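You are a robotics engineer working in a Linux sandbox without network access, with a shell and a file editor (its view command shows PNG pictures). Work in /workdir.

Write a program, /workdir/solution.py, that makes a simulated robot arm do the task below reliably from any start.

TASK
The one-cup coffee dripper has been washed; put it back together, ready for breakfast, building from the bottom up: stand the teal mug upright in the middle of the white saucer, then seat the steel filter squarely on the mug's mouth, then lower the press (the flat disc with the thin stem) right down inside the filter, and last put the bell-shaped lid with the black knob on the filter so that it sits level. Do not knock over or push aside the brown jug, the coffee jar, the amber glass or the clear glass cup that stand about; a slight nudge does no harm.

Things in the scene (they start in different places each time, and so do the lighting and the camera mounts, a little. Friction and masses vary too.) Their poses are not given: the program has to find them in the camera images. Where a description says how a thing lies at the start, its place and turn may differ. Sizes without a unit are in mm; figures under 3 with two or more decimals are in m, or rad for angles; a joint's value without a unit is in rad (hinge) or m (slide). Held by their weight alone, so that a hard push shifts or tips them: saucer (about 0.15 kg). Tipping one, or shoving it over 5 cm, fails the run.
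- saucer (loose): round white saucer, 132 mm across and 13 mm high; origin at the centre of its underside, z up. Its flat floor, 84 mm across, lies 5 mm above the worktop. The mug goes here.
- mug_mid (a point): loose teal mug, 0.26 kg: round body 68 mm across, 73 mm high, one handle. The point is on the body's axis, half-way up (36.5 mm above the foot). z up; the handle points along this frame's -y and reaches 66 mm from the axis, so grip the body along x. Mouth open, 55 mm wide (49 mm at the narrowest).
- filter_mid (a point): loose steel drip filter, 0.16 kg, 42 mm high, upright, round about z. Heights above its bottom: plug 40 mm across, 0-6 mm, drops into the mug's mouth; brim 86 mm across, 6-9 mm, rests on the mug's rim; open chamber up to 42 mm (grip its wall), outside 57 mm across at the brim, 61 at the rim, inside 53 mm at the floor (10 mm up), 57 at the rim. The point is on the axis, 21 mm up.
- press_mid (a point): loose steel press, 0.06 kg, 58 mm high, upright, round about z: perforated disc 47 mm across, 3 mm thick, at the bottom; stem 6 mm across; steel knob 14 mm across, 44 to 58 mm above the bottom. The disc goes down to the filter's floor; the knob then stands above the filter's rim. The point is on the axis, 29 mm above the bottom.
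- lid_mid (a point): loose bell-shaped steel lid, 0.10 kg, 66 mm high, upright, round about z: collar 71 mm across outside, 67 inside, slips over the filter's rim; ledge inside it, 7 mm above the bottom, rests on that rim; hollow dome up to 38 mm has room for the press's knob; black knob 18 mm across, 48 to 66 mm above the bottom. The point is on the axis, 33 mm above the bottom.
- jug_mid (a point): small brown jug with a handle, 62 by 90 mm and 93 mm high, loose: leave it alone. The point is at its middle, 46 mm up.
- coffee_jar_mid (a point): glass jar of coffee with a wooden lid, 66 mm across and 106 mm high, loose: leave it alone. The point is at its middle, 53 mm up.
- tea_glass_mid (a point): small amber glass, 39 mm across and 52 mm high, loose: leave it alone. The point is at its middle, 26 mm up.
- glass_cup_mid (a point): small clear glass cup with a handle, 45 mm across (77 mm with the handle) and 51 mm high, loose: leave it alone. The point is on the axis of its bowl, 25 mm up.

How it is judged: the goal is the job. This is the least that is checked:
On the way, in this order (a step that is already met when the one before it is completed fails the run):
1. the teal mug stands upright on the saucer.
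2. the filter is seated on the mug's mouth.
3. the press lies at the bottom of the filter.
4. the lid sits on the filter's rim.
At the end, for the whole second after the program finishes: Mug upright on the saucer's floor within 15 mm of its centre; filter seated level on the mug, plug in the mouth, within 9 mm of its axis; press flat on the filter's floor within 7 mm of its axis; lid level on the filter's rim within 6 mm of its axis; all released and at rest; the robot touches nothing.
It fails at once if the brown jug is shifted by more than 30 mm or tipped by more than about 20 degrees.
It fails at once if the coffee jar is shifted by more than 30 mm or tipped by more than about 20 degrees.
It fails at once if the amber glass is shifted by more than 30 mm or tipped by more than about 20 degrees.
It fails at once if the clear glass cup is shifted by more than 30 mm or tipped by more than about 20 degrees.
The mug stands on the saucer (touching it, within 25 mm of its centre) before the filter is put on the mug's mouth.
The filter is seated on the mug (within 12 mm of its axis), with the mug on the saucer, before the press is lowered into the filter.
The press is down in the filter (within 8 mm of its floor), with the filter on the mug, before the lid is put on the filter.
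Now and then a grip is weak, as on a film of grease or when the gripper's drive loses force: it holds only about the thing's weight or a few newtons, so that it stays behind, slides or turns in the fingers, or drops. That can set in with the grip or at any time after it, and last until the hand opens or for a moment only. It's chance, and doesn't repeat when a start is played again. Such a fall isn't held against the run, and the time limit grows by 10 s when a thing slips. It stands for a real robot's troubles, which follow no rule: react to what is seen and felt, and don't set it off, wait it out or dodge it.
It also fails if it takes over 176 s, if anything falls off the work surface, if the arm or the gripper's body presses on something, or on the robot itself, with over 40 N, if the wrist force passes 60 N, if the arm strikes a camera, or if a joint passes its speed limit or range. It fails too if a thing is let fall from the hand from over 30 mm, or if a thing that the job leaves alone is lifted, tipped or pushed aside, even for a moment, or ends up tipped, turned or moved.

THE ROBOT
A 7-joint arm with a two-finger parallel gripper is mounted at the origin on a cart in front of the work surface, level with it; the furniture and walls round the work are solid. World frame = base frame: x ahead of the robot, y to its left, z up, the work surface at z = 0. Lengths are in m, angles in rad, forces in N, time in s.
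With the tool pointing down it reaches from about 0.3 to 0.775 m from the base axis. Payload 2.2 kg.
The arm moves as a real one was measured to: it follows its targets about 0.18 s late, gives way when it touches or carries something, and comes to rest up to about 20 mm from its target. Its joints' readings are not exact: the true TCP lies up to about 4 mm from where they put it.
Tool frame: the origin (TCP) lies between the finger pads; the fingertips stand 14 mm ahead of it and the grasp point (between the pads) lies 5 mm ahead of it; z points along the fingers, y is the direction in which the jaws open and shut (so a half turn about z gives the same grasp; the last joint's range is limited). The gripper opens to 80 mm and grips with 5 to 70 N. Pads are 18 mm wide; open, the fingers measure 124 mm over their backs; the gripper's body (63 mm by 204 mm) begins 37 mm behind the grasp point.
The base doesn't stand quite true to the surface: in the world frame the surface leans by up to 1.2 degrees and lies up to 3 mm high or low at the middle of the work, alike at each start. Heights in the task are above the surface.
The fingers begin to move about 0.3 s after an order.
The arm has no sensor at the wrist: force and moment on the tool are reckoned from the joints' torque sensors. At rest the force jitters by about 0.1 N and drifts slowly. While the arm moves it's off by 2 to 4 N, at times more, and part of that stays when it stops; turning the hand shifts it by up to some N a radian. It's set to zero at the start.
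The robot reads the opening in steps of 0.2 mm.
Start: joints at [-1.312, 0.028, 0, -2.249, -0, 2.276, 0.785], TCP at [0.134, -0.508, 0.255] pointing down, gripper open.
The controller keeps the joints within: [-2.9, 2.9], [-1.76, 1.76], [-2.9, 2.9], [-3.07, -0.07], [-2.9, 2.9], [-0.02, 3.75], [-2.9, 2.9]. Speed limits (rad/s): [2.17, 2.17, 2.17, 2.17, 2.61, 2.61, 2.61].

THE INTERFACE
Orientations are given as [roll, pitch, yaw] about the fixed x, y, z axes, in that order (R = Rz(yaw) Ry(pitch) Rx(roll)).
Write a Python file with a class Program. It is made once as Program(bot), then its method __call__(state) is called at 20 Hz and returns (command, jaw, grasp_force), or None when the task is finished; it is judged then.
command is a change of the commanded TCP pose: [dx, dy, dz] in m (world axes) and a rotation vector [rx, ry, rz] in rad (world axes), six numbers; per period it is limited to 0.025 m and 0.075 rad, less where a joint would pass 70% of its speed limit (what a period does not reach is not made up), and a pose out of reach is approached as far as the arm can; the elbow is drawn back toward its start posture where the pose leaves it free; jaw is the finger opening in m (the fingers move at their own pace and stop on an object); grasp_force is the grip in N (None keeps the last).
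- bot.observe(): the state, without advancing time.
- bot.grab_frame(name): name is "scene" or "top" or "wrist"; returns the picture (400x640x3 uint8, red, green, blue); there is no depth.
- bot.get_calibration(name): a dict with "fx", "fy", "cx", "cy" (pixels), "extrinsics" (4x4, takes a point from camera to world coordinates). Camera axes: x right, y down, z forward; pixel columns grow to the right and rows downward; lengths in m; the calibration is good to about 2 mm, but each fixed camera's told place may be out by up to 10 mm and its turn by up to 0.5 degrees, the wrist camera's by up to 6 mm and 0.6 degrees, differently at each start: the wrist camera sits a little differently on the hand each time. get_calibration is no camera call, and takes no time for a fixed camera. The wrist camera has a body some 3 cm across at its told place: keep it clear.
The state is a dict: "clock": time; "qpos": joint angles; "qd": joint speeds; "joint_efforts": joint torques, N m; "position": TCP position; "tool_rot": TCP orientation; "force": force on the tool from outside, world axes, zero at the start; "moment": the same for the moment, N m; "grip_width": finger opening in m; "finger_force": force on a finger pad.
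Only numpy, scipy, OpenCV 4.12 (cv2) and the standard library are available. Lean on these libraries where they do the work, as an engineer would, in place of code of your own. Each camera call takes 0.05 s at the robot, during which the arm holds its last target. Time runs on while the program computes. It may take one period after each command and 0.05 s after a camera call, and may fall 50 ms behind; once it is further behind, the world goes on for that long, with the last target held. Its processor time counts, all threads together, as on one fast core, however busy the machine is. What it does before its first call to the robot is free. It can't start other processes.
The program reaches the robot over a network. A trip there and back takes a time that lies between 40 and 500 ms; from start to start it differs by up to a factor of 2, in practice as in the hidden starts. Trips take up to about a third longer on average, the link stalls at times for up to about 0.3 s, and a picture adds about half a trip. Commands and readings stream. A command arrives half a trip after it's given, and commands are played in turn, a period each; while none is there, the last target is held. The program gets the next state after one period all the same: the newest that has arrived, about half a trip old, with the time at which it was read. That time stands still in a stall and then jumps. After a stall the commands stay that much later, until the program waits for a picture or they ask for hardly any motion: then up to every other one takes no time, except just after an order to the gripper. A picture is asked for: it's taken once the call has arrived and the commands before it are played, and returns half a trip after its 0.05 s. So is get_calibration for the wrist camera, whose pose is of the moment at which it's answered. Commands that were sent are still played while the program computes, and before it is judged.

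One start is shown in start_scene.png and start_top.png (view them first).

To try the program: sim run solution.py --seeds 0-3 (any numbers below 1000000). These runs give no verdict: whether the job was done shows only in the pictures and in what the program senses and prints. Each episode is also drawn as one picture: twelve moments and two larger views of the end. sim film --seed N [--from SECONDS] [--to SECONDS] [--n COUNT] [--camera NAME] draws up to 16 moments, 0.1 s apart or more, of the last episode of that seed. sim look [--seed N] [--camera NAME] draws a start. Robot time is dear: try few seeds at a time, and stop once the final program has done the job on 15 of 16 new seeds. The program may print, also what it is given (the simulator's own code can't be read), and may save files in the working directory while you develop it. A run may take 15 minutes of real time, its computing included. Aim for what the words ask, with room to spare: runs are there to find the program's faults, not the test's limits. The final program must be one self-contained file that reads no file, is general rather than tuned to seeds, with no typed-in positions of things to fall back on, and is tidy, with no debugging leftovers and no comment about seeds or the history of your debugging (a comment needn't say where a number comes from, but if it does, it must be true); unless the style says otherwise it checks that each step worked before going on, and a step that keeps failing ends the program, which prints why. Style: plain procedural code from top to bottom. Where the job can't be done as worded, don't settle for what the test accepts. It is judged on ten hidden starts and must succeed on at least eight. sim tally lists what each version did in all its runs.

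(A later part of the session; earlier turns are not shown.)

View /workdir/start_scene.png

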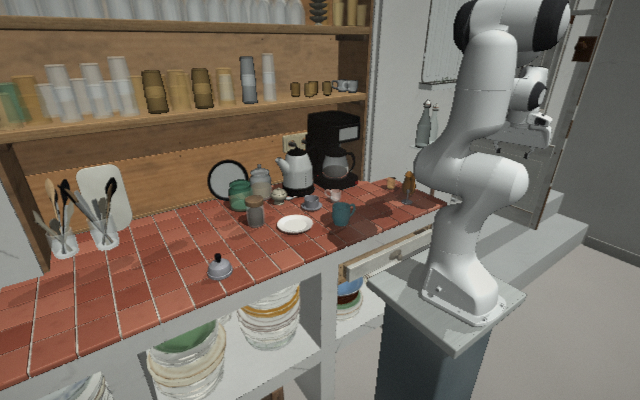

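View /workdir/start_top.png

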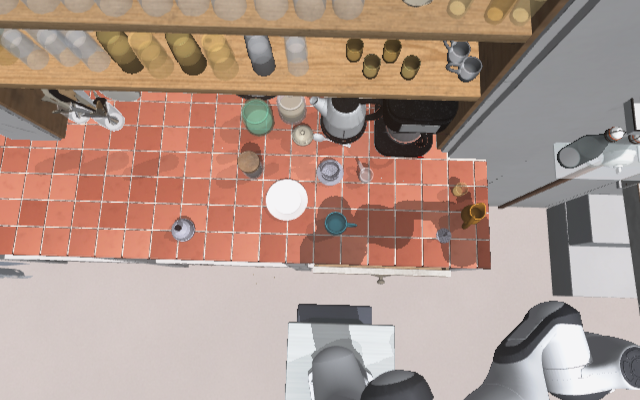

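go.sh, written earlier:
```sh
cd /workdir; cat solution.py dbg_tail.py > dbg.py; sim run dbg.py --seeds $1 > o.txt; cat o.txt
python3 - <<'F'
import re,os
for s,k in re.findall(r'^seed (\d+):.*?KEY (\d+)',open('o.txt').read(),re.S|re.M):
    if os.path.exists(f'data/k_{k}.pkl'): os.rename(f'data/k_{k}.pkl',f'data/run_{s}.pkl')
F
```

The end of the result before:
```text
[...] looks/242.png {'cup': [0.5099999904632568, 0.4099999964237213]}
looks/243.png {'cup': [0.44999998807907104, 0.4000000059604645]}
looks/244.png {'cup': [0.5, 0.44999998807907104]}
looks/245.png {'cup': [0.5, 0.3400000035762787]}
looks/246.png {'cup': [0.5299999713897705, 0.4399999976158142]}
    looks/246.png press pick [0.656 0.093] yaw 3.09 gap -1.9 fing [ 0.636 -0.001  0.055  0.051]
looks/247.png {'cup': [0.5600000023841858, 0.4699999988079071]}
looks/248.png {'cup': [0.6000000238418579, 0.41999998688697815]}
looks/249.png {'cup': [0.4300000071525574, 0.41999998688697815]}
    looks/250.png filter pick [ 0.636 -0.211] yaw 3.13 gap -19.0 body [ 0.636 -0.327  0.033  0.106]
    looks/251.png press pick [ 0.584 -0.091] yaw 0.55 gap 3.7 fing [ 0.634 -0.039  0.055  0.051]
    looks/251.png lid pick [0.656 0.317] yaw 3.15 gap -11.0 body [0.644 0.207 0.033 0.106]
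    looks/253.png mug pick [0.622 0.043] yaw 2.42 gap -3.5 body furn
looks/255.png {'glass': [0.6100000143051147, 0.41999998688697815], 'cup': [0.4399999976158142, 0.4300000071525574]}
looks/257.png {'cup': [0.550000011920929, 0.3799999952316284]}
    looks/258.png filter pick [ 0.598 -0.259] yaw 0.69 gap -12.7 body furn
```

```bash
cd /workdir && cat -n solution.py | sed -n 1,400p
```

```bash
cd /workdir && cat -n solution.py | sed -n 400,820p; cat t.py; cat go.sh; cat ed.py; cat dbg_tail.py
```

```text
     1	"""Put the coffee dripper together: mug on saucer, then filter, press and lid.
     2	
     3	The top camera finds everything roughly. The wrist camera, calibrated against the finger
     4	pads, measures each part before the grasp, in the hand and after it has been put down.
     5	Functions that move the arm are generators which yield one command per period.
     6	Units are m, rad, N and s unless marked. A pose is (x, y, z, yaw) with the tool pointing down,
     7	and a thing's "foot" is the centre of its underside.
     8	"""
     9	from collections import deque
    10	from types import SimpleNamespace
    11	
    12	import cv2
    13	import numpy as np
    14	from scipy.optimize import least_squares
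    15	from scipy.spatial.transform import Rotation
    16	
    17	cv2.setNumThreads(1)
    18	
    19	PERIOD = 0.05
    20	LAG = 7  # periods until a command shows in the state
    21	# The arm as springs with friction, for joints 2, 4 and 6; the figures match its logged motion.
    22	JOINT_SPRINGS = np.diag([30.0, 25.0, 25.0])  # N m/rad
    23	FLANGE_SPRINGS = np.diag([400.0] * 3 + [15.0] * 3)  # N/m and N m/rad
    24	FRICTION = np.array([1.1, 1.0, 0.55])  # N m
    25	ATTEMPTS = 5
    26	CLOSE_LOOK = 0.042  # height of the TCP above a thing's top for a close picture
    27	UP = np.array([0.0, 0.0, 1.0])
    28	
    29	# How each part is handled. grasp: height of the TCP above the foot; width: of the part there;
    30	# opening: of the jaws around it; seat: height of its foot above the foot of the thing it goes on;
    31	# hover, entry: heights above that seat to which it is carried and by which it must be lined up;
    32	# play: how far off the axis it may end.
    33	PARTS = {
    34	    "mug": SimpleNamespace(on="saucer", grasp=0.056, width=0.066, opening=0.080, force=45,
    35	                           seat=0.005, hover=0.038, entry=0.014, play=0.009),
    36	    "filter": SimpleNamespace(on="mug", grasp=0.034, width=0.060, opening=0.080, force=35,
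    37	                              seat=0.067, hover=0.036, entry=0.013, play=0.007),
    38	    "press": SimpleNamespace(on="filter", grasp=0.057, width=0.014, opening=0.040, force=30,
    39	                             seat=0.010, hover=0.061, entry=0.039, play=0.006),
    40	    "lid": SimpleNamespace(on="filter", grasp=0.063, width=0.018, opening=0.044, force=35,
    41	                           seat=0.036, hover=0.055, entry=0.013, play=0.005),
    42	}
    43	
    44	# Everything on the counter, in the order it is searched for: radius and height of its body,
    45	# and the colour class of its outline with the height at which that is seen from above.
    46	THINGS = {
    47	    "mug": SimpleNamespace(radius=0.034, height=0.073, colour="teal", level=0.050),
    48	    "saucer": SimpleNamespace(radius=0.066, height=0.013, colour="grey", level=0.013),
    49	    "filter": SimpleNamespace(radius=0.043, height=0.042, colour="grey", level=0.009),
    50	    "lid": SimpleNamespace(radius=0.0355, height=0.066, colour="grey", level=0.008),
    51	    "press": SimpleNamespace(radius=0.0235, height=0.058, colour="grey", level=0.003),
    52	    "jug": SimpleNamespace(radius=0.031, height=0.093, colour="yellow", level=0.050),
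    53	    "jar": SimpleNamespace(radius=0.033, height=0.106, colour="wood", level=0.106),
    54	    "glass": SimpleNamespace(radius=0.0195, height=0.052, colour="amber", level=0.025),
    55	    "cup": SimpleNamespace(radius=0.0225, height=0.051, colour="pale", level=0.025),
    56	}
    57	
    58	# Points on the outer bend of each handle: distance from the body's axis, height.
    59	HANDLES = {
    60	    "mug": [(0.054, 0.058), (0.061, 0.047)],
    61	    "jug": [(0.048, 0.075), (0.053, 0.060)],
    62	}
    63	CUP_REACH = 0.055  # the clear cup's handle is too faint to see, so it is given room all round
    64	
    65	# The circular edges of each thing: radius (mm), height (mm), whether the picture gets brighter (+1)
    66	# or darker (-1) going inwards across its near half and its far half, and whether it can be the
    67	# outline against the tiles.
    68	CIRCLES = {
    69	    "saucer": [(65.8, 13, 0, 0, 1)],
    70	    "mug": [(29.8, 12, 0, 0, 1), (32.2, 24, 0, 0, 1), (33.6, 38, 0, 0, 1), (33.3, 55, 0, 0, 1),
    71	            (32.3, 73, 1, 0, 1), (28.6, 73, -1, -1, 0)],
    72	    "filter": [(42.8, 8.7, -1, -1, 1), (28.3, 9, -1, 0, 0), (30.2, 42, 1, 0, 1), (28.3, 42, 0, -1, 0)],
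    73	    "press": [(23.3, 0, 0, 0, 1), (23.3, 3, 1, 1, 1), (3, 3, -1, 0, 0), (6.6, 47, -1, 0, 0), (5.2, 57.5, 1, 1, 1)],
    74	    "lid": [(35.2, 0, -1, 0, 1), (35.2, 9, 1, 0, 1), (33.2, 10, -1, 0, 0), (28, 29.5, 1, 0, 1),
    75	            (4.8, 38, -1, 0, 0), (8.7, 53, -1, 0, 0), (8.7, 62, 0, -1, 0)],
    76	}
    77	CIRCLES["sunk press"] = CIRCLES["press"][2:]  # down in the filter, the edge of its disc does not show
    78	STEM = [(3, height, -1, -1, 0) for height in range(7, 41, 2)]  # only the sides of these are edges
    79	
    80	# Edges of a dark finger pad in the tool frame (mm), y counted outwards from the pad's face.
    81	PAD_EDGES = [((9, 1, 14), (9, 9, 14)), ((9, 9, 14), (9, 9, 0.2)), ((8.5, 7.7, -0.7), (-9.5, 7.7, -0.7))]
    82	
    83	COUNTER_X, COUNTER_Y = (0.35, 0.68), (-0.445, 0.62)  # the open part of the worktop
    84	CELL = 0.002  # grid of the plan view
    85	LEVER = 0.05  # turns a lean into a length, so that it is fitted on the same scale as a shift
    86	
    87	
    88	class StepFailed(Exception):
    89	    """A step did not work; the message says what was seen or felt."""
    90	
    91	
    92	# ---------------------------------------------------------------- pictures
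    93	
    94	def project(camera, points):
    95	    """Pixels at which the camera sees the points."""
    96	    local = (points - camera["extrinsics"][:3, 3]) @ camera["extrinsics"][:3, :3]
    97	    return local[..., :2] / local[..., 2:] * (camera["fx"], camera["fy"]) + (camera["cx"], camera["cy"])
    98	
    99	
   100	def sample(image, pixels):
   101	    return cv2.remap(image, pixels.astype(np.float32), None, cv2.INTER_LINEAR, borderMode=cv2.BORDER_REPLICATE)
   102	
   103	
   104	def ramp(values, zero, one):
   105	    return np.clip((values - zero) / (one - zero), 0, 1).astype(np.float32)
   106	
   107	
   108	def heading(angle):
   109	    """Level unit vector(s) at the given angle(s)."""
   110	    return np.stack([np.cos(angle), np.sin(angle), np.zeros_like(angle)], -1)
   111	
   112	
   113	def ring_mean(plan, inner, outer):
   114	    """Mean of a plan view over a ring around each cell."""
   115	    n = int(outer / CELL) + 1
   116	    distance = np.hypot(*np.mgrid[-n:n + 1, -n:n + 1]) * CELL
   117	    kernel = ((distance >= inner) & (distance <= outer)).astype(np.float32)
   118	    return cv2.filter2D(plan, -1, kernel / kernel.sum())
   119	
   120	
   121	def colour_classes(image, camera, counter):
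   122	    """Maps (0..1) of each colour class, from colour ratios relative to the tiles': shadows cancel."""
   123	    logs = np.log(image.astype(np.float32) + 3)
   124	    red, yellow = logs[..., 0] - logs[..., 1], logs[..., 1] - logs[..., 2]
   125	    tiles = project(camera, counter)
   126	    red = red / np.median(sample(red, tiles)) - 1
   127	    yellow -= np.median(sample(yellow, tiles))
   128	    return {
   129	        "teal": ramp(red, -0.85, -1.35),
   130	        "grey": ramp(red, -0.38, -0.82),
   131	        "yellow": ramp(yellow, 0.15, 0.40),
   132	        "wood": ramp(red, -0.17, -0.35) * ramp(yellow, -0.12, -0.05),
   133	        "amber": ramp(yellow - red / 2, 0.08, 0.22) * ramp(yellow, -0.04, 0.02),
   134	        "pale": ramp(red, -0.21, -0.60) * ramp(yellow, -0.03, -0.10),
   135	    }
   136	
   137	
   138	def find_handle(name, foot, colour, camera):
   139	    """Direction of a thing's handle: where its colour shows most beside the body."""
   140	    angles = np.radians(np.arange(0, 360, 4.0))
   141	    points = np.array([foot + reach * heading(angles) + height * UP for reach, height in HANDLES[name]])
   142	    votes = sample(colour, project(camera, points)).mean(0)
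   143	    return angles[(np.roll(votes, 1) + votes + np.roll(votes, -1)).argmax()]
   144	
   145	
   146	def survey(robot, names):
   147	    """Find the named things in the top picture, each as the best disc of its size and colour."""
   148	    image, camera = robot.bot.grab_frame("top"), robot.bot.get_calibration("top")
   149	    xs, ys = np.meshgrid(np.arange(COUNTER_X[0] - 0.07, COUNTER_X[1] + 0.07, CELL),
   150	                         np.arange(COUNTER_Y[0] - 0.07, COUNTER_Y[1] + 0.07, CELL), indexing="ij")
   151	    grid = np.dstack([xs, ys, np.zeros_like(xs)])
   152	    classes = colour_classes(image, camera, grid[::4, ::4])
   153	    free = (xs > COUNTER_X[0]) & (xs < COUNTER_X[1]) & (ys > COUNTER_Y[0]) & (ys < COUNTER_Y[1])
   154	    # A thing should have tiles around it, though past the counter's open edges there is grey floor.
   155	    penalty = np.where((xs > COUNTER_X[0]) & (ys > COUNTER_Y[0]), 1.3, 0.6).astype(np.float32)
   156	    for name in set(robot.feet) - set(names):
   157	        free &= np.linalg.norm(grid[..., :2] - (robot.feet[name] - robot.top_error)[:2], axis=2) > THINGS[name].radius
   158	    for name in names:
   159	        thing = THINGS[name]
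   160	        plan = sample(classes[thing.colour], project(camera, grid + thing.level * UP))
   161	        r = thing.radius - 0.002
   162	        filled = np.minimum(ring_mean(plan, 0, r), ring_mean(plan, r - 0.005, r))
   163	        score = np.where(free, filled - ring_mean(plan * penalty, r + 0.006, r + 0.014), 0)
   164	        best = np.unravel_index(score.argmax(), score.shape)
   165	        if score[best] < 0.1:
   166	            raise StepFailed(f"the {name} is not to be seen from above")
   167	        robot.feet[name] = grid[best] + robot.top_error
   168	        free &= np.hypot(xs - xs[best], ys - ys[best]) > thing.radius + 0.018
   169	        if name in HANDLES:
   170	            robot.handles[name] = find_handle(name, grid[best], classes[thing.colour], camera)
   171	
   172	
   173	def tool_matrix(robot):
   174	    """The tool's pose as read, with the reading's tilt error (fixed in the arm's plane) taken out."""
   175	    position = robot.state["position"]
   176	    tilt = Rotation.from_euler("z", np.arctan2(position[1], position[0])).apply(robot.tilt_error)
   177	    matrix = np.eye(4)
   178	    matrix[:3, :3] = (Rotation.from_rotvec(tilt) * Rotation.from_euler("xyz", robot.state["tool_rot"])).as_matrix()
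   179	    matrix[:3, 3] = position
   180	    return matrix
   181	
   182	
   183	def wrist_view(robot):
   184	    """A wrist picture as two cues, log brightness and log green/red, with the poses it was taken at."""
   185	    rgb = cv2.GaussianBlur(robot.bot.grab_frame("wrist").astype(np.float32), (0, 0), 0.6) + 6
   186	    robot.state = robot.bot.observe()
   187	    tool = tool_matrix(robot)
   188	    cues = np.dstack([np.log(cv2.cvtColor(rgb, cv2.COLOR_RGB2GRAY)), np.log(rgb[..., 1] / rgb[..., 0])])
   189	    camera = dict(robot.camera, extrinsics=tool @ robot.camera["extrinsics"])
   190	    return SimpleNamespace(cues=cues, camera=camera, tool=tool, opening=robot.state["grip_width"])
   191	
   192	
   193	def edge_normals(camera, points, tangents):
   194	    along = project(camera, points + 1e-4 * tangents) - project(camera, points)
   195	    return along[:, ::-1] * (-1, 1) / np.linalg.norm(along, axis=1, keepdims=True)
   196	
   197	
   198	def edge_strength(cues, pixels, normals, signs, half_width):
   199	    """Size of the step in the cues across each edge point, as far as it has the expected sign."""
   200	    step = sample(cues, pixels - half_width * normals) - sample(cues, pixels + half_width * normals)
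   201	    return np.maximum(step * signs, 0) @ np.array([1.0, 1.5])
   202	
   203	
   204	def snap_to_edges(cues, pixels, normals, signs, reach):
   205	    """The strongest edge along each normal, within reach pixels, and which points found one."""
   206	    shifts = np.arange(-reach, reach + 0.01, 0.25)
   207	    strength = edge_strength(cues, pixels + shifts[:, None, None] * normals, normals, signs, 0.75)
   208	    best = strength.argmax(0)
   209	    found = (strength.max(0) > 0.014) & (best > 0) & (best < len(shifts) - 1)
   210	    return pixels + shifts[best, None] * normals, found
   211	
   212	
   213	def refine(cues, pixels_of, edges_at, x, prior, tolerance):
   214	    """Pull a model onto the nearest edges; return it and the share of its points that lie on one."""
   215	    for reach in tolerance + np.array([3, 2, 1]):
   216	        points, normals, signs = edges_at(x)
   217	        if len(points) < 16:
   218	            return x, 0.0
   219	        hits, found = snap_to_edges(cues, pixels_of(x, points), normals, signs, reach)
   220	
   221	        def misses(x):
   222	            return ((pixels_of(x, points) - hits) * normals).sum(1)[found]
   223	
   224	        x = least_squares(lambda x: np.r_[misses(x), prior(x)], x, loss="cauchy", f_scale=0.6 * tolerance,
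   225	                          x_scale=1e-3, max_nfev=8).x
   226	    return x, np.sum(np.abs(misses(x)) < tolerance) / len(points)
   227	
   228	
   229	def fit_edges(cues, pixels_of, edges_at, starts, prior, tolerance):
   230	    """Fit a model to the edges in a picture, from the three most promising of the starts.
   231	
   232	    edges_at(x) gives the model's points, normals and signs for parameters x, pixels_of(x, points)
   233	    projects them, and prior(x) gives further residuals. Returns the parameters and the share of
   234	    the points that lie within tolerance pixels of an edge.
   235	    """
   236	    points, normals, signs = (rows[::2] for rows in edges_at(starts.mean(0)))
   237	    if len(points) < 8:
   238	        return starts.mean(0), 0.0
   239	    strength = edge_strength(cues, pixels_of(starts[:, None], points), normals, signs, 1.75)
   240	    promise = np.sqrt(np.minimum(strength, 0.2)).mean(1)
   241	    fits = []
   242	    for _ in range(3):
   243	        start = starts[promise.argmax()]
   244	        promise[np.linalg.norm(starts - start, axis=1) < 0.0035] = 0
   245	        fits.append(refine(cues, pixels_of, edges_at, start, prior, tolerance))
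   246	    return max(fits, key=lambda fit: fit[1])
   247	
   248	
   249	def box_of_offsets(*reaches, steps):
   250	    axes = [np.arange(-round(reach / step), round(reach / step) + 1) * step for reach, step in zip(reaches, steps)]
   251	    return np.stack(np.meshgrid(*axes), -1).reshape(-1, len(axes))
   252	
   253	
   254	def calibrate_wrist(robot):
   255	    """Shift and roll the wrist camera's told mount until the finger pads appear where they are."""
   256	    view = wrist_view(robot)
   257	    told = robot.camera
   258	    points, tangents = [], []
   259	    for side in (-1, 1):
   260	        for ends in PAD_EDGES:
   261	            a, b = (np.array(ends) / 1000 + (0, robot.state["grip_width"] / 2, 0)) * (1, side, 1)
   262	            points += list(np.linspace(a, b, 14)[2:-2])
   263	            tangents += [(a - b) * side / np.linalg.norm(a - b)] * 10
   264	    points = np.array(points)
   265	    edges = points, edge_normals(told, points, np.array(tangents)), np.tile((-1.0, 0.0), (len(points), 1))
   266	    centre, axis = told["extrinsics"][:3, 3], told["extrinsics"][:3, 2]
   267	
   268	    def pixels_of(x, points):
   269	        rays = points - centre - x[..., :3]
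   270	        return project(told, centre + rays - x[..., 3:] * np.cross(axis, rays))
   271	
   272	    starts = box_of_offsets(0.008, 0.008, 0.010, 0, steps=(0.0008, 0.0008, 0.0012, 1))
   273	    x, share = fit_edges(view.cues, pixels_of, lambda x: edges, starts, lambda x: 20 * x, 1.2)
   274	    if share < 0.7:
   275	        raise StepFailed("the finger pads were not recognised in the wrist picture")
   276	    mount = told["extrinsics"].copy()
   277	    mount[:3, 3] += x[:3]
   278	    mount[:3, :3] = Rotation.from_rotvec(x[3] * axis).as_matrix() @ mount[:3, :3]
   279	    robot.camera = dict(told, extrinsics=mount)
   280	
   281	
   282	def posed(pose, points):
   283	    """Points of a thing in the world. Its pose is its foot and its lean (a level rotation vector times LEVER)."""
   284	    lean = np.concatenate([pose[..., 3:], np.zeros_like(pose[..., :1])], -1) / LEVER
   285	    swing = np.cross(lean, points)
   286	    return pose[..., :3] + points + swing + np.cross(lean, swing) / 2
   287	
   288	
   289	def behind_fingers(view, points):
   290	    tips = view.tool @ [(0.009, 0.009), (-view.opening / 2, view.opening / 2), (0.014, 0.014), (1, 1)]
   291	    (left, row), (right, _) = project(view.camera, tips[:3].T)
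   292	    u, v = project(view.camera, points).T
   293	    return (v > row) & ((u < left) | (u > right)) & (points[:, 2] < view.tool[2, 3])
   294	
   295	
   296	def visible_edges(name, pose, view):
   297	    """The points on a thing's circles that the wrist camera sees, with their normals and signs."""
   298	    eye = Rotation.from_rotvec(np.r_[-pose[3:] / LEVER, 0]).apply(view.camera["extrinsics"][:3, 3] - pose[:3]) * 1000
   299	    rows = []
   300	    for circle in CIRCLES[name] + (STEM if name.endswith("press") else []):
   301	        radius, height, near_step, far_step, outline = circle
   302	        count = 2 if circle in STEM else 20 + int(1.3 * radius)
   303	        radial = heading(np.arctan2(eye[0], -eye[1]) + np.linspace(0, 2 * np.pi, count, endpoint=False))
   304	        points = radius * radial + height * UP
   305	        seen, against_tiles = np.ones((2, len(points)), bool)
   306	        for other_radius, other_height, *_ in CIRCLES[name]:
   307	            if other_height != height:
   308	                crossing = points + (eye - points) * (other_height - height) / (eye[2] - height)
   309	                overlaps = np.hypot(crossing[:, 0], crossing[:, 1]) < other_radius
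   310	                against_tiles &= ~overlaps
   311	                seen &= ~(overlaps & (other_height > height))
   312	        signs = np.c_[np.where(radial @ eye > radius, near_step, far_step), against_tiles * outline]
   313	        rows.append(np.c_[points / 1000, np.cross(UP, radial), signs][seen & signs.any(1)])
   314	    rows = np.vstack(rows)
   315	    world = posed(pose, rows[:, :3])
   316	    pixels = project(view.camera, world)
   317	    keep = (pixels > 3).all(1) & (pixels < (636, 396)).all(1) & ~behind_fingers(view, world)
   318	    return rows[keep, :3], edge_normals(view.camera, world[keep], rows[keep, 3:6]), rows[keep, 6:]
   319	
   320	
   321	def locate(name, view, starts, stiffness):
   322	    """Fit a thing from the given start poses, its lean held back by the stiffness.
   323	
   324	    Returns its foot, its lean as a rotation vector and the share of its edges that was found.
   325	    """
   326	    middle = starts.mean(0)
   327	    tolerance = 2.5 if name == "mug" else 1.2  # the mug is not quite round
   328	    pose, share = fit_edges(view.cues, lambda pose, points: project(view.camera, posed(pose, points)),
   329	                            lambda pose: visible_edges(name, pose, view), starts,
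   330	                            lambda pose: np.r_[20 * (pose - middle)[:3], np.tile(stiffness * tolerance * pose[3:], 8)], tolerance)
   331	    return pose[:3], np.r_[pose[3:] / LEVER, 0], share
   332	
   333	
   334	def locate_standing(name, view, guess, reach):
   335	    """Fit a thing that stands about upright within reach of the guess."""
   336	    if name == "press" and guess[2] > 0.04:
   337	        name = "sunk press"
   338	    offsets = box_of_offsets(reach, reach, 0.006, 0, 0, steps=(0.0012, 0.0012, 0.006 if reach > 0.01 else 0.002, 1, 1))
   339	    return locate(name, view, np.r_[guess, 0, 0] + offsets, 400 if reach > 0.01 else 100)
   340	
   341	
   342	def locate_held(name, view, hang):
   343	    """Fit a part in the hand, where it may have slid and turned about the line between the pads."""
   344	    forward, across, down = view.tool[:3, :3].T
   345	    offsets = box_of_offsets(0.008, 0.0012, 0.012, 0.24, steps=(0.001, 0.0012, 0.002, 0.06)) + (0, 0, 0.008, 0)
   346	    turns = offsets[:, 3:] * across
   347	    pads = view.tool[:3, 3] + 0.005 * down
   348	    feet = pads + Rotation.from_rotvec(turns).apply((hang - 0.005) * down) + offsets[:, :3] @ (forward, across, down)
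   349	    return locate(name, view, np.c_[feet, turns[:, :2] * LEVER], 40)
   350	
   351	
   352	def measure(robot, name, view, reach):
   353	    """Update where a thing stands from a wrist view."""
   354	    foot, lean, share = locate_standing(name, view, robot.feet[name], reach)
   355	    if share < 0.45:
   356	        raise StepFailed(f"the {name} is not standing upright where it was expected")
   357	    robot.feet[name], robot.leans[name] = foot, lean
   358	    if name == "mug":
   359	        robot.handles[name] = find_handle(name, foot, ramp(view.cues[..., 1], -0.1, 0.2), view.camera)
   360	
   361	
   362	# ---------------------------------------------------------------- keeping clear
   363	
   364	def obstacles(robot, skip):
   365	    """Rows (x, y, radius, top) of upright cylinders round the things, without the body of one of them."""
   366	    rows = []
   367	    for name, foot in robot.feet.items():
   368	        thing = THINGS[name]
   369	        top = foot[2] + thing.height
   370	        if name != skip:
   371	            rows.append((*foot[:2], CUP_REACH if name == "cup" else thing.radius, top))
   372	        if name in HANDLES and name != robot.held:
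   373	            for reach in np.linspace(thing.radius + 0.004, HANDLES[name][-1][0], 3):
   374	                rows.append((*(foot + reach * heading(robot.handles[name]))[:2], 0.008, top))
   375	    return np.array(rows)
   376	
   377	
   378	def hand_boxes(opening):
   379	    """Fingers, body and camera as (x from, x to, y from, y to, underside above the TCP) in the tool frame."""
   380	    backs = opening / 2 + 0.022
   381	    return [(-0.011, 0.011, -backs, backs, -0.014), (-0.032, 0.032, -0.102, 0.102, 0.032),
   382	            (0.065, 0.101, -0.032, 0.004, 0.060)]
   383	
   384	
   385	def furniture_front(y):
   386	    """x at which the furniture begins: wall and coffee maker on the right, kettle and shelves on the left."""
   387	    return np.interp(y, (-0.06, -0.02), (0.675, 0.710))
   388	
   389	
   390	def hand_gaps(pose, opening, cylinders):
   391	    """Gaps between each box of the hand at a pose and each cylinder, and to the furniture."""
   392	    cos, sin = np.cos(pose[3]), np.sin(pose[3])
   393	    axes = np.array([[cos, sin], [sin, -cos]])
   394	    local = (cylinders[:, :2] - pose[:2]) @ axes
   395	    gaps = []
   396	    for x0, x1, y0, y1, underside in hand_boxes(opening):
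   397	        beside = np.linalg.norm(local - np.clip(local, (x0, y0), (x1, y1)), axis=1) - cylinders[:, 2]
   398	        gaps.extend(np.maximum(beside, pose[2] + underside - cylinders[:, 3]))
   399	        corners = pose[:2] + np.array([(x0, y0), (x0, y1), (x1, y0), (x1, y1)]) @ axes
   400	        gaps.append((furniture_front(corners[:, 1]) - corners[:, 0]).min())
```

```text
   400	        gaps.append((furniture_front(corners[:, 1]) - corners[:, 0]).min())
   401	    return np.array(gaps)
   402	
   403	
   404	def choose_yaw(position, opening, cylinders, preferred):
   405	    """The yaw within the last joint's range that leaves the hand room, as near the preferred one as may be."""
   406	    yaws = np.arctan2(position[1], position[0]) + np.arange(-1.95, 3.52, 0.05)
   407	    gaps = np.array([hand_gaps(np.r_[position, yaw], opening, cylinders) for yaw in yaws])
   408	    crowding = (np.maximum(1 - gaps / 0.025, 0) ** 3).sum(1)
   409	    return yaws[(crowding + 0.04 * np.abs(yaws - preferred)).argmin()]
   410	
   411	
   412	# ---------------------------------------------------------------- moving
   413	
   414	def pose_error(robot):
   415	    """Target minus measured pose as shift and rotation vector; the shift is that of the held part's foot."""
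   416	    tool = tool_matrix(robot)
   417	    wanted = Rotation.from_euler("xyz", (np.pi, 0, robot.target[3])).as_matrix()
   418	    shift = robot.target[:3] - tool[:3, 3] + (wanted - tool[:3, :3]) @ robot.hang
   419	    return np.r_[shift, Rotation.from_matrix(wanted @ tool[:3, :3].T).as_rotvec()]
   420	
   421	
   422	def speed(robot):
   423	    """Measured speed of the TCP over the last few periods; infinite while the link is stalled."""
   424	    old, new = robot.states[0], robot.states[-1]
   425	    if new["clock"] <= robot.states[-2]["clock"]:
   426	        return np.inf
   427	    return np.linalg.norm(new["position"] - old["position"]) / (new["clock"] - old["clock"])
   428	
   429	
   430	def take_up_slack(robot, command):
   431	    """Extra command that carries shoulder, elbow and wrist quickly through their friction when they reverse."""
   432	    q, tcp = robot.state["qpos"], robot.state["position"]
   433	    outward = heading(np.arctan2(tcp[1], tcp[0]))
   434	    axis = np.cross(UP, outward)
   435	    shoulder = 0.333 * UP
   436	    elbow = shoulder + Rotation.from_rotvec(q[1] * axis).apply(0.0825 * outward + 0.316 * UP)
   437	    wrist = elbow + Rotation.from_rotvec((q[1] - q[3]) * axis).apply(-0.0825 * outward + 0.384 * UP)
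   438	    joints = (shoulder, axis), (elbow, -axis), (wrist, -axis)
   439	    at_tcp, at_flange = (np.transpose([np.r_[np.cross(turn, point - joint), turn] for joint, turn in joints])
   440	                         for point in (tcp, tcp + 0.1 * UP))
   441	    stiffness = JOINT_SPRINGS + at_flange.T @ FLANGE_SPRINGS @ at_flange
   442	    before = robot.push
   443	    robot.push = np.clip(before + 200 * np.linalg.pinv(at_tcp) @ command, -0.75 * FRICTION, 0.75 * FRICTION)
   444	    return at_tcp @ np.linalg.solve(stiffness, robot.push - before)
   445	
   446	
   447	def correction(robot):
   448	    """One period's worth of command against the arm's sideways error and its tilt.
   449	
   450	    The elbow sticks when it is asked for small moves, so an error towards or away from the base
   451	    is partly made up by swinging the hand about the wrist, and a slight tilt that way is left alone.
   452	    """
   453	    error = pose_error(robot)
   454	    outward = heading(np.arctan2(robot.target[1], robot.target[0]))
   455	    axis = np.cross(UP, outward)
   456	    shift = 1.8 * np.clip(error[:3], -0.004, 0.004) * (1, 1, 0)
   457	    turn = np.clip(error[3:] - axis * np.clip(error[3:] @ axis, -0.01, 0.01), -0.03, 0.03)
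   458	    swing = 0.5 * shift @ outward / (0.2 + robot.hang[2])
   459	    return PERIOD * np.r_[shift - swing * robot.hang[2] * outward, turn - swing * axis]
   460	
   461	
   462	def fingers_empty(robot):
   463	    return robot.state["grip_width"] < robot.held_width - 0.004
   464	
   465	
   466	def step(robot, target, trim=False):
   467	    """One period. With trim, the arm's sideways error and its tilt are worked off as well."""
   468	    change = target - robot.target
   469	    robot.target = np.array(target)
   470	    robot.targets.append(robot.target)
   471	    command = np.r_[change[:3], 0, 0, change[3]]
   472	    arrived = (np.ptp(robot.targets, axis=0)[[0, 1, 3]] < (0.004, 0.004, 0.02)).all()
   473	    if trim and arrived and speed(robot) < 0.06:
   474	        command += correction(robot)
   475	    yield command + take_up_slack(robot, command), robot.jaw, robot.force
   476	    robot.states.append(robot.state)
   477	    if robot.held and fingers_empty(robot):
   478	        raise StepFailed(f"the {robot.held} slipped out of the grip")
   479	
   480	
   481	def move(robot, waypoints, pace=0.25):
   482	    """Run through the waypoints at the given speed, with the corners rounded."""
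   483	    poses = np.vstack([robot.target, *waypoints])
   484	    legs = np.diff(poses, axis=0)
   485	    times = np.r_[0, np.cumsum(np.maximum(np.linalg.norm(legs[:, :3], axis=1) / pace, np.abs(legs[:, 3]) / 1.2) + 1e-6)]
   486	    window = np.hanning(11)[1:-1]
   487	    ticks = np.arange(-len(window) + 2, times[-1] / PERIOD + len(window)) * PERIOD
   488	    path = [np.convolve(np.interp(ticks, times, axis), window / window.sum(), "valid") for axis in poses.T]
   489	    for pose in np.transpose(path):
   490	        yield from step(robot, pose)
   491	
   492	
   493	def at_rest(robot):
   494	    return np.ptp(robot.targets, axis=0).max() < 0.002 and speed(robot) < 0.006
   495	
   496	
   497	def rest(robot):
   498	    """Wait until the arm has stopped."""
   499	    for _ in range(40):
   500	        if at_rest(robot):
   501	            return
   502	        yield from step(robot, robot.target)
   503	
   504	
   505	def line_up(robot, tolerance, patience):
   506	    """Trim until the arm is on its target sideways, within the tolerance."""
   507	    for _ in range(int(patience / PERIOD)):
   508	        if np.hypot(*pose_error(robot)[:2]) < tolerance and speed(robot) < np.inf:
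   509	            return
   510	        yield from step(robot, robot.target, trim=True)
   511	
   512	
   513	def travel(robot, goal, margin=0.032):
   514	    """Go up, across above whatever is near the way, and down to the goal pose."""
   515	    start = robot.target
   516	    cylinders = obstacles(robot, robot.held)
   517	    over = [start.copy(), goal.copy()]
   518	    turning_x = 0.54  # up to here the hand can turn without reaching the furniture
   519	    if max(start[0], goal[0]) > turning_x and np.linalg.norm((goal - start)[[0, 1, 3]] * (1, 1, 0.2)) > 0.06:
   520	        over[1:1] = [np.r_[min(pose[0], turning_x), pose[1:]] for pose in over]
   521	    way = np.vstack([np.linspace(a[:2], b[:2], 30) for a, b in zip(over, over[1:])])
   522	    beside = np.linalg.norm(cylinders[:, None, :2] - way, axis=2).min(1) - cylinders[:, 2]
   523	    lowest = max(robot.hang[2], 0.014)
   524	    height = max(cylinders[beside < 0.09, 3].max(initial=0) + lowest,
   525	                 cylinders[beside < 0.14, 3].max(initial=0) - 0.032) + margin
   526	    for pose in over:
   527	        pose[2] = max(height, min(start[2], goal[2]))
   528	    yield from move(robot, [*over, goal])
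   529	
   530	
   531	def set_jaws(robot, opening):
   532	    """Order the opening and hold still until the fingers have stopped."""
   533	    robot.jaw = opening
   534	    widths = [robot.state["grip_width"]]
   535	    while len(widths) < 50:
   536	        yield from step(robot, robot.target)
   537	        if speed(robot) < np.inf:
   538	            widths.append(robot.state["grip_width"])
   539	        started = abs(widths[-1] - widths[0]) > 0.002 or abs(widths[-1] - opening) < 0.002 or len(widths) > 20
   540	        if started and np.ptp(widths[-4:]) < 0.0005:
   541	            return
   542	
   543	
   544	def lower(robot, height, pace, limit):
   545	    """Go straight down to a measured height; stop and return True if something pushes back with limit N.
   546	
   547	    The joints do not stick while they move, so this is when a sideways error is best trimmed away:
   548	    the larger it is, the slower the descent. It also slows down towards the end.
   549	    """
   550	    unloaded = robot.state["force"][2]
   551	    while robot.target[2] > height - 0.025:
   552	        under_way = robot.targets[-LAG][2] - robot.target[2]
   553	        left = robot.state["position"][2] - under_way - height
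   554	        if left < 0.0003:
   555	            return False
   556	        aside = np.hypot(*pose_error(robot)[:2])
   557	        rate = min(pace, 0.009 + 1.8 * left, np.interp(aside, (0.001, 0.003), (pace, 0.010)))
   558	        yield from step(robot, robot.target - (0, 0, rate * PERIOD * (speed(robot) < np.inf), 0), trim=True)
   559	        if robot.state["force"][2] - unloaded > limit:
   560	            break
   561	    return True
   562	
   563	
   564	def rise(robot, height, pace):
   565	    yield from move(robot, [np.r_[robot.target[:2], height, robot.target[3]]], pace)
   566	
   567	
   568	# ---------------------------------------------------------------- the job
   569	
   570	def look_over(robot, foot, height, yaw):
   571	    """Take the empty hand above a thing of that height, clear of all others, and return the wrist view."""
   572	    yield from travel(robot, np.r_[foot[:2], max(0.145, foot[2] + height + CLOSE_LOOK), yaw])
   573	    yield from rest(robot)
   574	    return wrist_view(robot)
   575	
   576	
   577	def grasp_yaw(robot, name):
   578	    part = PARTS[name]
   579	    return choose_yaw(robot.feet[name] + part.grasp * UP, part.opening, obstacles(robot, name), robot.target[3])
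   580	
   581	
   582	def seat_of(robot, name):
   583	    return robot.feet[PARTS[name].on] + PARTS[name].seat * UP
   584	
   585	
   586	def from_stack(robot, point):
   587	    return np.hypot(*(point[:2] - robot.feet["saucer"][:2]))
   588	
   589	
   590	def pose_for(robot, foot, yaw):
   591	    """The pose that puts the held part's foot at the given point."""
   592	    return np.r_[foot - Rotation.from_euler("xyz", (np.pi, 0, yaw)).apply(robot.hang), yaw]
   593	
   594	
   595	def check_grip_force(robot):
   596	    if robot.state["finger_force"] < 0.5 * robot.force:
   597	        raise StepFailed(f"the fingers press with only {robot.state['finger_force']:.0f} N")
   598	
   599	
   600	def measure_hold(robot):
   601	    """Note where the held part's foot is in the tool frame, and return the part's lean."""
   602	    yield from rest(robot)
   603	    view = wrist_view(robot)
   604	    foot, lean, share = locate_held(robot.held, view, robot.hang[2])
   605	    if share < 0.35 or np.linalg.norm(lean) > 0.2:
   606	        raise StepFailed(f"the {robot.held} has turned in the grip")
   607	    robot.hang = (np.linalg.inv(view.tool) @ np.r_[foot, 1])[:3]
   608	    return np.linalg.norm(lean)
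   609	
   610	
   611	def pick(robot, name):
   612	    """Measure the part from above and from close by, grip it, lift it a little and see how it hangs."""
   613	    part, height = PARTS[name], THINGS[name].height
   614	    robot.jaw, robot.force = part.opening, part.force
   615	    view = yield from look_over(robot, robot.feet[name], height, grasp_yaw(robot, name))
   616	    measure(robot, name, view, 0.020)
   617	    yield from travel(robot, np.r_[robot.feet[name] + (height + CLOSE_LOOK) * UP, grasp_yaw(robot, name)])
   618	    yield from rest(robot)
   619	    measure(robot, name, wrist_view(robot), 0.005)
   620	    foot = robot.feet[name]
   621	    if foot[2] < 0.02:
   622	        robot.home = foot, robot.target[3]
   623	
   624	    yield from move(robot, [np.r_[foot[:2], robot.target[2:]]])
   625	    for level, tolerance in ((height + 0.018, 0.002), (part.grasp + 0.001, 0.0015)):
   626	        if (yield from lower(robot, foot[2] + level, 0.035, 8)):
   627	            raise StepFailed(f"the hand met something on the way down to the {name}")
   628	        yield from line_up(robot, tolerance, patience=2.5)
   629	
   630	    yield from set_jaws(robot, 0.0)
   631	    width = robot.state["grip_width"]
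   632	    if abs(width - part.width) > 0.005:
   633	        raise StepFailed(f"the fingers closed to {width * 1000:.0f} mm, not on the {name}")
   634	    gripped_at = robot.state["position"][2] - foot[2]
   635	    robot.held, robot.held_width, robot.hang = name, width, gripped_at * UP
   636	    check_grip_force(robot)
   637	    yield from rise(robot, robot.state["position"][2] + 0.022, 0.06)
   638	    yield from measure_hold(robot)
   639	    check_grip_force(robot)
   640	    if robot.hang[2] > gripped_at + 0.006:
   641	        raise StepFailed(f"the {name} slides in the grip")
   642	
   643	
   644	def let_go(robot, name, foot):
   645	    """Open the jaws, leaving the part at that foot, and back away to where it is in full view."""
   646	    robot.feet[name] = foot
   647	    robot.held, robot.hang = None, np.zeros(3)
   648	    yield from set_jaws(robot, PARTS[name].opening)
   649	    yield from rise(robot, max(foot[2] + THINGS[name].height + CLOSE_LOOK, robot.target[2] + 0.03), 0.08)
   650	
   651	
   652	def place(robot, name):
   653	    """Carry the held part over its seat, line it up, lower it until it rests there and let go."""
   654	    part, seat = PARTS[name], seat_of(robot, name)
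   655	    # Measuring the filter and coming back to it with the same yaw cancels the camera's errors.
   656	    preferred = robot.stack_yaw if part.on == "filter" else robot.target[3]
   657	    yaw = robot.stack_yaw = choose_yaw(seat + part.grasp * UP, part.opening, obstacles(robot, name), preferred)
   658	    yield from travel(robot, pose_for(robot, seat + part.hover * UP, yaw))
   659	    lean = yield from measure_hold(robot)
   660	
   661	    # A leaning part touches down sooner, on its low edge, and drops level when it is let go.
   662	    seated = pose_for(robot, seat + lean * 0.7 * THINGS[name].radius * UP, yaw)
   663	    yield from move(robot, [np.r_[seated[:2], robot.target[2:]]])
   664	    if not (yield from lower(robot, seated[2] + part.entry, 0.025, 6)):
   665	        yield from line_up(robot, 0.0011, patience=3)
   666	        yield from lower(robot, seated[2] - 0.004, 0.025, 4.5)
   667	    yield from rest(robot)
   668	    short = robot.state["position"][2] - seated[2]
   669	    if short > 0.0045:
   670	        raise StepFailed(f"the {name} stopped {short * 1000:.0f} mm above its seat")
   671	    yield from let_go(robot, name, seat)
   672	
   673	
   674	def check_seated(robot, name, view):
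   675	    """See that the part sits where it belongs, as level as the saucer, and say how well."""
   676	    if name == "press":
   677	        measure(robot, "filter", view, 0.006)
   678	    seat = robot.feet[name] = seat_of(robot, name)
   679	    measure(robot, name, view, 0.010)
   680	    aside, high = np.hypot(*(robot.feet[name] - seat)[:2]), robot.feet[name][2] - seat[2]
   681	    askew = np.degrees(np.linalg.norm(robot.leans[name] - robot.leans["saucer"]))
   682	    account = f"{aside * 1000:.1f} mm aside, {high * 1000:.1f} mm high and {askew:.1f} degrees askew"
   683	    if aside > PARTS[name].play or abs(high) > (0.006 if name == "press" else 0.0045) or askew > 4:
   684	        raise StepFailed(f"the {name} sits {account}")
   685	    print(f"The {name} is in place: {account}.")
   686	
   687	
   688	def put_back(robot, name):
   689	    """Set the held part down where it came from."""
   690	    foot, yaw = robot.home
   691	    goal = pose_for(robot, foot, yaw)
   692	    if np.hypot(*(goal - robot.target)[:2]) > 0.015:
   693	        yield from travel(robot, goal + (0, 0, 0.045, 0), margin=0.045)
   694	    yield from lower(robot, goal[2] - 0.004, 0.025, 5)
   695	    yield from rest(robot)
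   696	    yield from let_go(robot, name, foot)
   697	
   698	
   699	def free_hand(robot, name):
   700	    """After a failure, put back what is still held, or else open the hand and raise it."""
   701	    if robot.held and not fingers_empty(robot):
   702	        try:
   703	            yield from put_back(robot, name)
   704	            return
   705	        except StepFailed as failure:
   706	            print(f"While putting it back, {failure}.")
   707	    if robot.held:
   708	        robot.feet[name] = np.r_[robot.state["position"][:2], robot.home[0][2]]
   709	        robot.held, robot.hang = None, np.zeros(3)
   710	    yield from set_jaws(robot, PARTS[name].opening)
   711	    yield from rise(robot, max(0.145, robot.target[2] + 0.03), 0.12)
   712	
   713	
   714	def stands_at(robot, name, view, guess):
   715	    """Whether the wrist view shows the part near the guess; if so, that is where it now is."""
   716	    foot, _, share = locate_standing(name, view, guess, 0.025)
   717	    if share > 0.5:
   718	        robot.feet[name] = foot
   719	    return share > 0.5
   720	
   721	
   722	def find_again(robot, name):
   723	    """Look for the part after a failure, and return whether it has ended up properly seated."""
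   724	    seat = seat_of(robot, name)
   725	    if from_stack(robot, robot.feet[name]) < 0.06:
   726	        view = yield from look_over(robot, seat, THINGS[name].height + 0.01, robot.stack_yaw)
   727	        try:
   728	            check_seated(robot, name, view)
   729	            return True
   730	        except StepFailed:
   731	            if any(stands_at(robot, name, view, seat + lift * UP) for lift in (0.004, PARTS[name].entry - 0.005)):
   732	                return False
   733	    else:
   734	        yield from rest(robot)
   735	        if stands_at(robot, name, wrist_view(robot), robot.feet[name]):
   736	            return False
   737	
   738	    side = 1 if robot.target[1] > 0 else -1
   739	    yield from travel(robot, np.r_[0.22, 0.36 * side, 0.24, np.clip(robot.target[3], side - 1.5, side + 3.0)])
   740	    yield from rest(robot)
   741	    survey(robot, [name])
   742	    return False
   743	
   744	
   745	def calibrate_on_saucer(robot):
   746	    """Measure the saucer, and with it the errors of the wrist camera, the arm's tilt and the top camera.
   747	
   748	    If the hand is tilted more than it reads, the saucer seems to drift as the hand comes down.
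   749	    """
   750	    rough = robot.feet["saucer"]
   751	    yaw = choose_yaw(rough + (0.02, 0, 0.11), 0.08, obstacles(robot, None), grasp_yaw(robot, "mug"))
   752	    robot.stack_yaw = yaw
   753	    yield from travel(robot, np.r_[rough[:2], 0.20, yaw])
   754	    yield from rest(robot)
   755	    calibrate_wrist(robot)
   756	    high = wrist_view(robot)
   757	    measure(robot, "saucer", high, 0.030)
   758	    from_high = robot.feet["saucer"]
   759	
   760	    yield from move(robot, [np.r_[from_high[:2], 0.115, yaw]], 0.15)
   761	    yield from rest(robot)
   762	    low = wrist_view(robot)
   763	    measure(robot, "saucer", low, 0.011)
   764	    drift = (robot.feet["saucer"] - from_high) * (1, 1, 0) / (high.tool[2, 3] - low.tool[2, 3])
   765	    tilt = Rotation.from_euler("z", -np.arctan2(rough[1], rough[0])).apply(np.cross(drift, UP))
   766	    robot.tilt_error = np.clip(tilt, -0.035, 0.035)
   767	    measure(robot, "saucer", wrist_view(robot), 0.011)
   768	
   769	    robot.top_error = robot.feet["saucer"] - rough
   770	    for name in THINGS:
   771	        if name != "saucer":
   772	            robot.feet[name] = robot.feet[name] + robot.top_error
   773	
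   774	
   775	def measure_support(robot, name):
   776	    """Measure afresh the thing that the part goes on, which a failed attempt may have nudged."""
   777	    support = PARTS[name].on
   778	    height = PARTS["press"].seat + THINGS["press"].height if name == "lid" else THINGS[support].height
   779	    view = yield from look_over(robot, robot.feet[support], height, robot.stack_yaw)
   780	    if support in PARTS:
   781	        check_seated(robot, "press" if name == "lid" else support, view)
   782	    else:
   783	        measure(robot, support, view, 0.020)
   784	
   785	
   786	def add_part(robot, name):
   787	    """Put one part on the stack, trying again when that fails."""
   788	    for attempt in range(1, ATTEMPTS + 1):
   789	        carried = False
   790	        try:
   791	            yield from pick(robot, name)
   792	            carried = True
   793	            yield from place(robot, name)
   794	            yield from rest(robot)
   795	            check_seated(robot, name, wrist_view(robot))
   796	            return
   797	        except StepFailed as failure:
   798	            print(f"Attempt {attempt} with the {name}: {failure}.")
   799	        near_stack = carried and from_stack(robot, robot.target) < 0.15
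   800	        yield from free_hand(robot, name)
   801	        if (yield from find_again(robot, name)):
   802	            return
   803	        if near_stack and from_stack(robot, robot.feet[name]) > 0.06:
   804	            yield from measure_support(robot, name)
   805	    raise StepFailed(f"the {name} could not be put in place in {ATTEMPTS} attempts")
   806	
   807	
   808	def assemble(robot):
   809	    told = robot.bot.get_calibration("wrist")
   810	    robot.camera = dict(told, extrinsics=np.linalg.inv(tool_matrix(robot)) @ told["extrinsics"])
   811	    try:
   812	        survey(robot, THINGS)
   813	        yield from calibrate_on_saucer(robot)
   814	        for name in PARTS:
   815	            yield from add_part(robot, name)
   816	        print("The dripper is ready.")
   817	    except StepFailed as failure:
   818	        print(f"Giving up: {failure}.")
   819	
   820	
import pickle,glob
from s2 import *
c0=pickle.load(open('data/start_00.pkl','rb'))['top'][1]
for f in sorted(glob.glob('data/start*'))+sorted(glob.glob('looks/*')):
    im,c=pickle.load(open(f,'rb'))['top'] if f.endswith('pkl') else (cv2.imread(f)[...,::-1].copy(),c0)
    r=SimpleNamespace(bot=SimpleNamespace(grab_frame=lambda n:im,get_calibration=lambda n:c),feet={},handles={},held=None,top_error=np.zeros(3),sc={},target=np.zeros(4))
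    survey(r,THINGS)
    w={k:np.round(v,2).tolist() for k,v in r.sc.items() if v[0]<.2 or v[0]-v[1]<.2 or '207' in f and k=='filter'}
    if w: print(f,w)
    for n,p in PARTS.items():
        for what,pos in(('pick',r.feet[n]),)+((('place',r.feet['saucer']+.005*UP),) if n=='mug' else ()):
            r.held=n if what=='place' else None
            o=obstacles(r,n);pos=pos+p.grasp*UP;y=choose_yaw(pos,p.opening,o,0);g=hand_gaps(np.r_[pos,y],p.opening,o).reshape(3,-1)
            if g.min()<.006: i=np.unravel_index(g.argmin(),g.shape);print('   ',f,n,what,pos[:2].round(3),'yaw %.2f gap %.1f'%(y,g.min()*1e3),['fing','body','cam'][i[0]],'furn' if i[1]==len(o) else o[i[1]].round(3))
        r.held=None;del r.feet[n]
cd /workdir; cat solution.py dbg_tail.py > dbg.py; sim run dbg.py --seeds $1 > o.txt; cat o.txt
python3 - <<'F'
import re,os
for s,k in re.findall(r'^seed (\d+):.*?KEY (\d+)',open('o.txt').read(),re.S|re.M):
    if os.path.exists(f'data/k_{k}.pkl'): os.rename(f'data/k_{k}.pkl',f'data/run_{s}.pkl')
F
s=open('solution.py').read()
def R(a,b):
    global s
    assert s.count(a)==1,(s.count(a),a)
    s=s.replace(a,b)
def B(a,b,new):
    global s
    i=s.index(a);j=s.index(b,i);s=s[:i]+new+s[j:]
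def W(): open('solution.py','w').write(s)

# ======== development logging wrapper
import pickle, zlib, builtins
np.set_printoptions(precision=1, suppress=True, linewidth=200)
_L = dict(log=[], pics=[], fits=[]); _R = [None]
def print(*a): builtins.print('%.1f' % _R[0].state['clock'], *a)
_locate = locate
def locate(name, view, starts, *a, **k):
    r = _locate(name, view, starts, *a, **k)
    _L['fits'].append((name, len(_L['pics']) - 1, view.camera, view.tool, starts.mean(0)[:3], view.opening, r, _R[0].held))
    print('   fit', name, r[0] * 1000, *(('hang', (np.linalg.inv(view.tool) @ np.r_[r[0], 1])[:3] * 1000) if _R[0].held else ('d', (r[0] - starts.mean(0)[:3]) * 1000)), 'lean', np.degrees(r[1][:2]), '%.2f' % r[2])
    return r
_lg = let_go
def let_go(robot, name, foot):
    if name == 'mug': print('   tilt', np.degrees(robot.tilt_error))
    print('   letgo', name, (tool_matrix(robot) @ np.r_[robot.hang, 1])[:3] * 1000 - seat_of(robot, name) * 1000, 'err', pose_error(robot)[:3] * 1000)
    return _lg(robot, name, foot)
_cy = choose_yaw
def choose_yaw(p, o, c, pr):
    y = _cy(p, o, c, pr); g = hand_gaps(np.r_[p, y], o, c).min()
    if g < .012: print('   yaw %.2f gap %.1f' % (y, g * 1000))
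    return y
_cal = calibrate_wrist
def calibrate_wrist(robot, *a):
    t = robot.camera['extrinsics']; _L['told'] = robot.camera; r = _cal(robot, *a)
    print('   cal', (robot.camera['extrinsics'] - t)[:3, 3] * 1000); return r
class _Bot:
    def __init__(s, b): s.b = b
    def __getattr__(s, n): return getattr(s.b, n)
    def grab_frame(s, n):
        im = s.b.grab_frame(n); _L['pics'].append((n, im, s.b.observe())); return im
_P = Program
class Program(_P):
    def __init__(s, bot):
        _P.__init__(s, _Bot(bot)); _R[0] = s.robot
        _L['top'] = bot.get_calibration('top')
        s.k = zlib.crc32(_L['top']['extrinsics'].tobytes()); builtins.print('KEY', s.k)
    def __call__(s, st):
        try: r = _P.__call__(s, st)
        except Exception:
            import traceback; builtins.print(traceback.format_exc()); r = None
        if s.robot.held and st['finger_force'] < .8 * s.robot.force and st['clock'] > getattr(s, 'w', 0): s.w = st['clock'] + 3; print('   WEAK', st['finger_force'], st['grip_width'])
        R = s.robot
        if R.top_error.any():
            B = SimpleNamespace(feet={k: R.feet[k] for k in ('jug', 'jar', 'glass', 'cup')}, handles=R.handles, held=None); c = obstacles(B, None)
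            g = hand_gaps(np.r_[st['position'], st['tool_rot'][2]], st['grip_width'], c).reshape(3, -1); G = s.__dict__.setdefault('G', {})
            cur = dict(hand=g[:, :-1].min(), furn=g[:, -1].min())
            if R.held:
                o = obstacles(R, R.held); o = o[np.hypot(*(o[:, :2] - R.feet['saucer'][:2]).T) > (.07 if from_stack(R, st['position']) < .02 else -1)]
                cur['part'] = np.maximum(np.hypot(*(o[:, :2] - st['position'][:2]).T) - o[:, 2] - THINGS[R.held].radius, st['position'][2] - R.hang[2] - o[:, 3]).min()
            for k, v in cur.items(): G[k] = min(G.get(k, (9,)), (round(float(v) * 1000, 1), round(st['clock'], 1)), key=lambda a: a[0] if len(a) > 1 else 1e9)
            if r is None: print('GAPS', G)
        _L['log'].append((st, s.robot.target.copy(), r, s.robot.held))
        if r is None or st['clock'] > 174 and not hasattr(s, 'done'):
            s.done = 1; pickle.dump(_L, open('/workdir/data/k_%d.pkl' % s.k, 'wb'))
        return r
```

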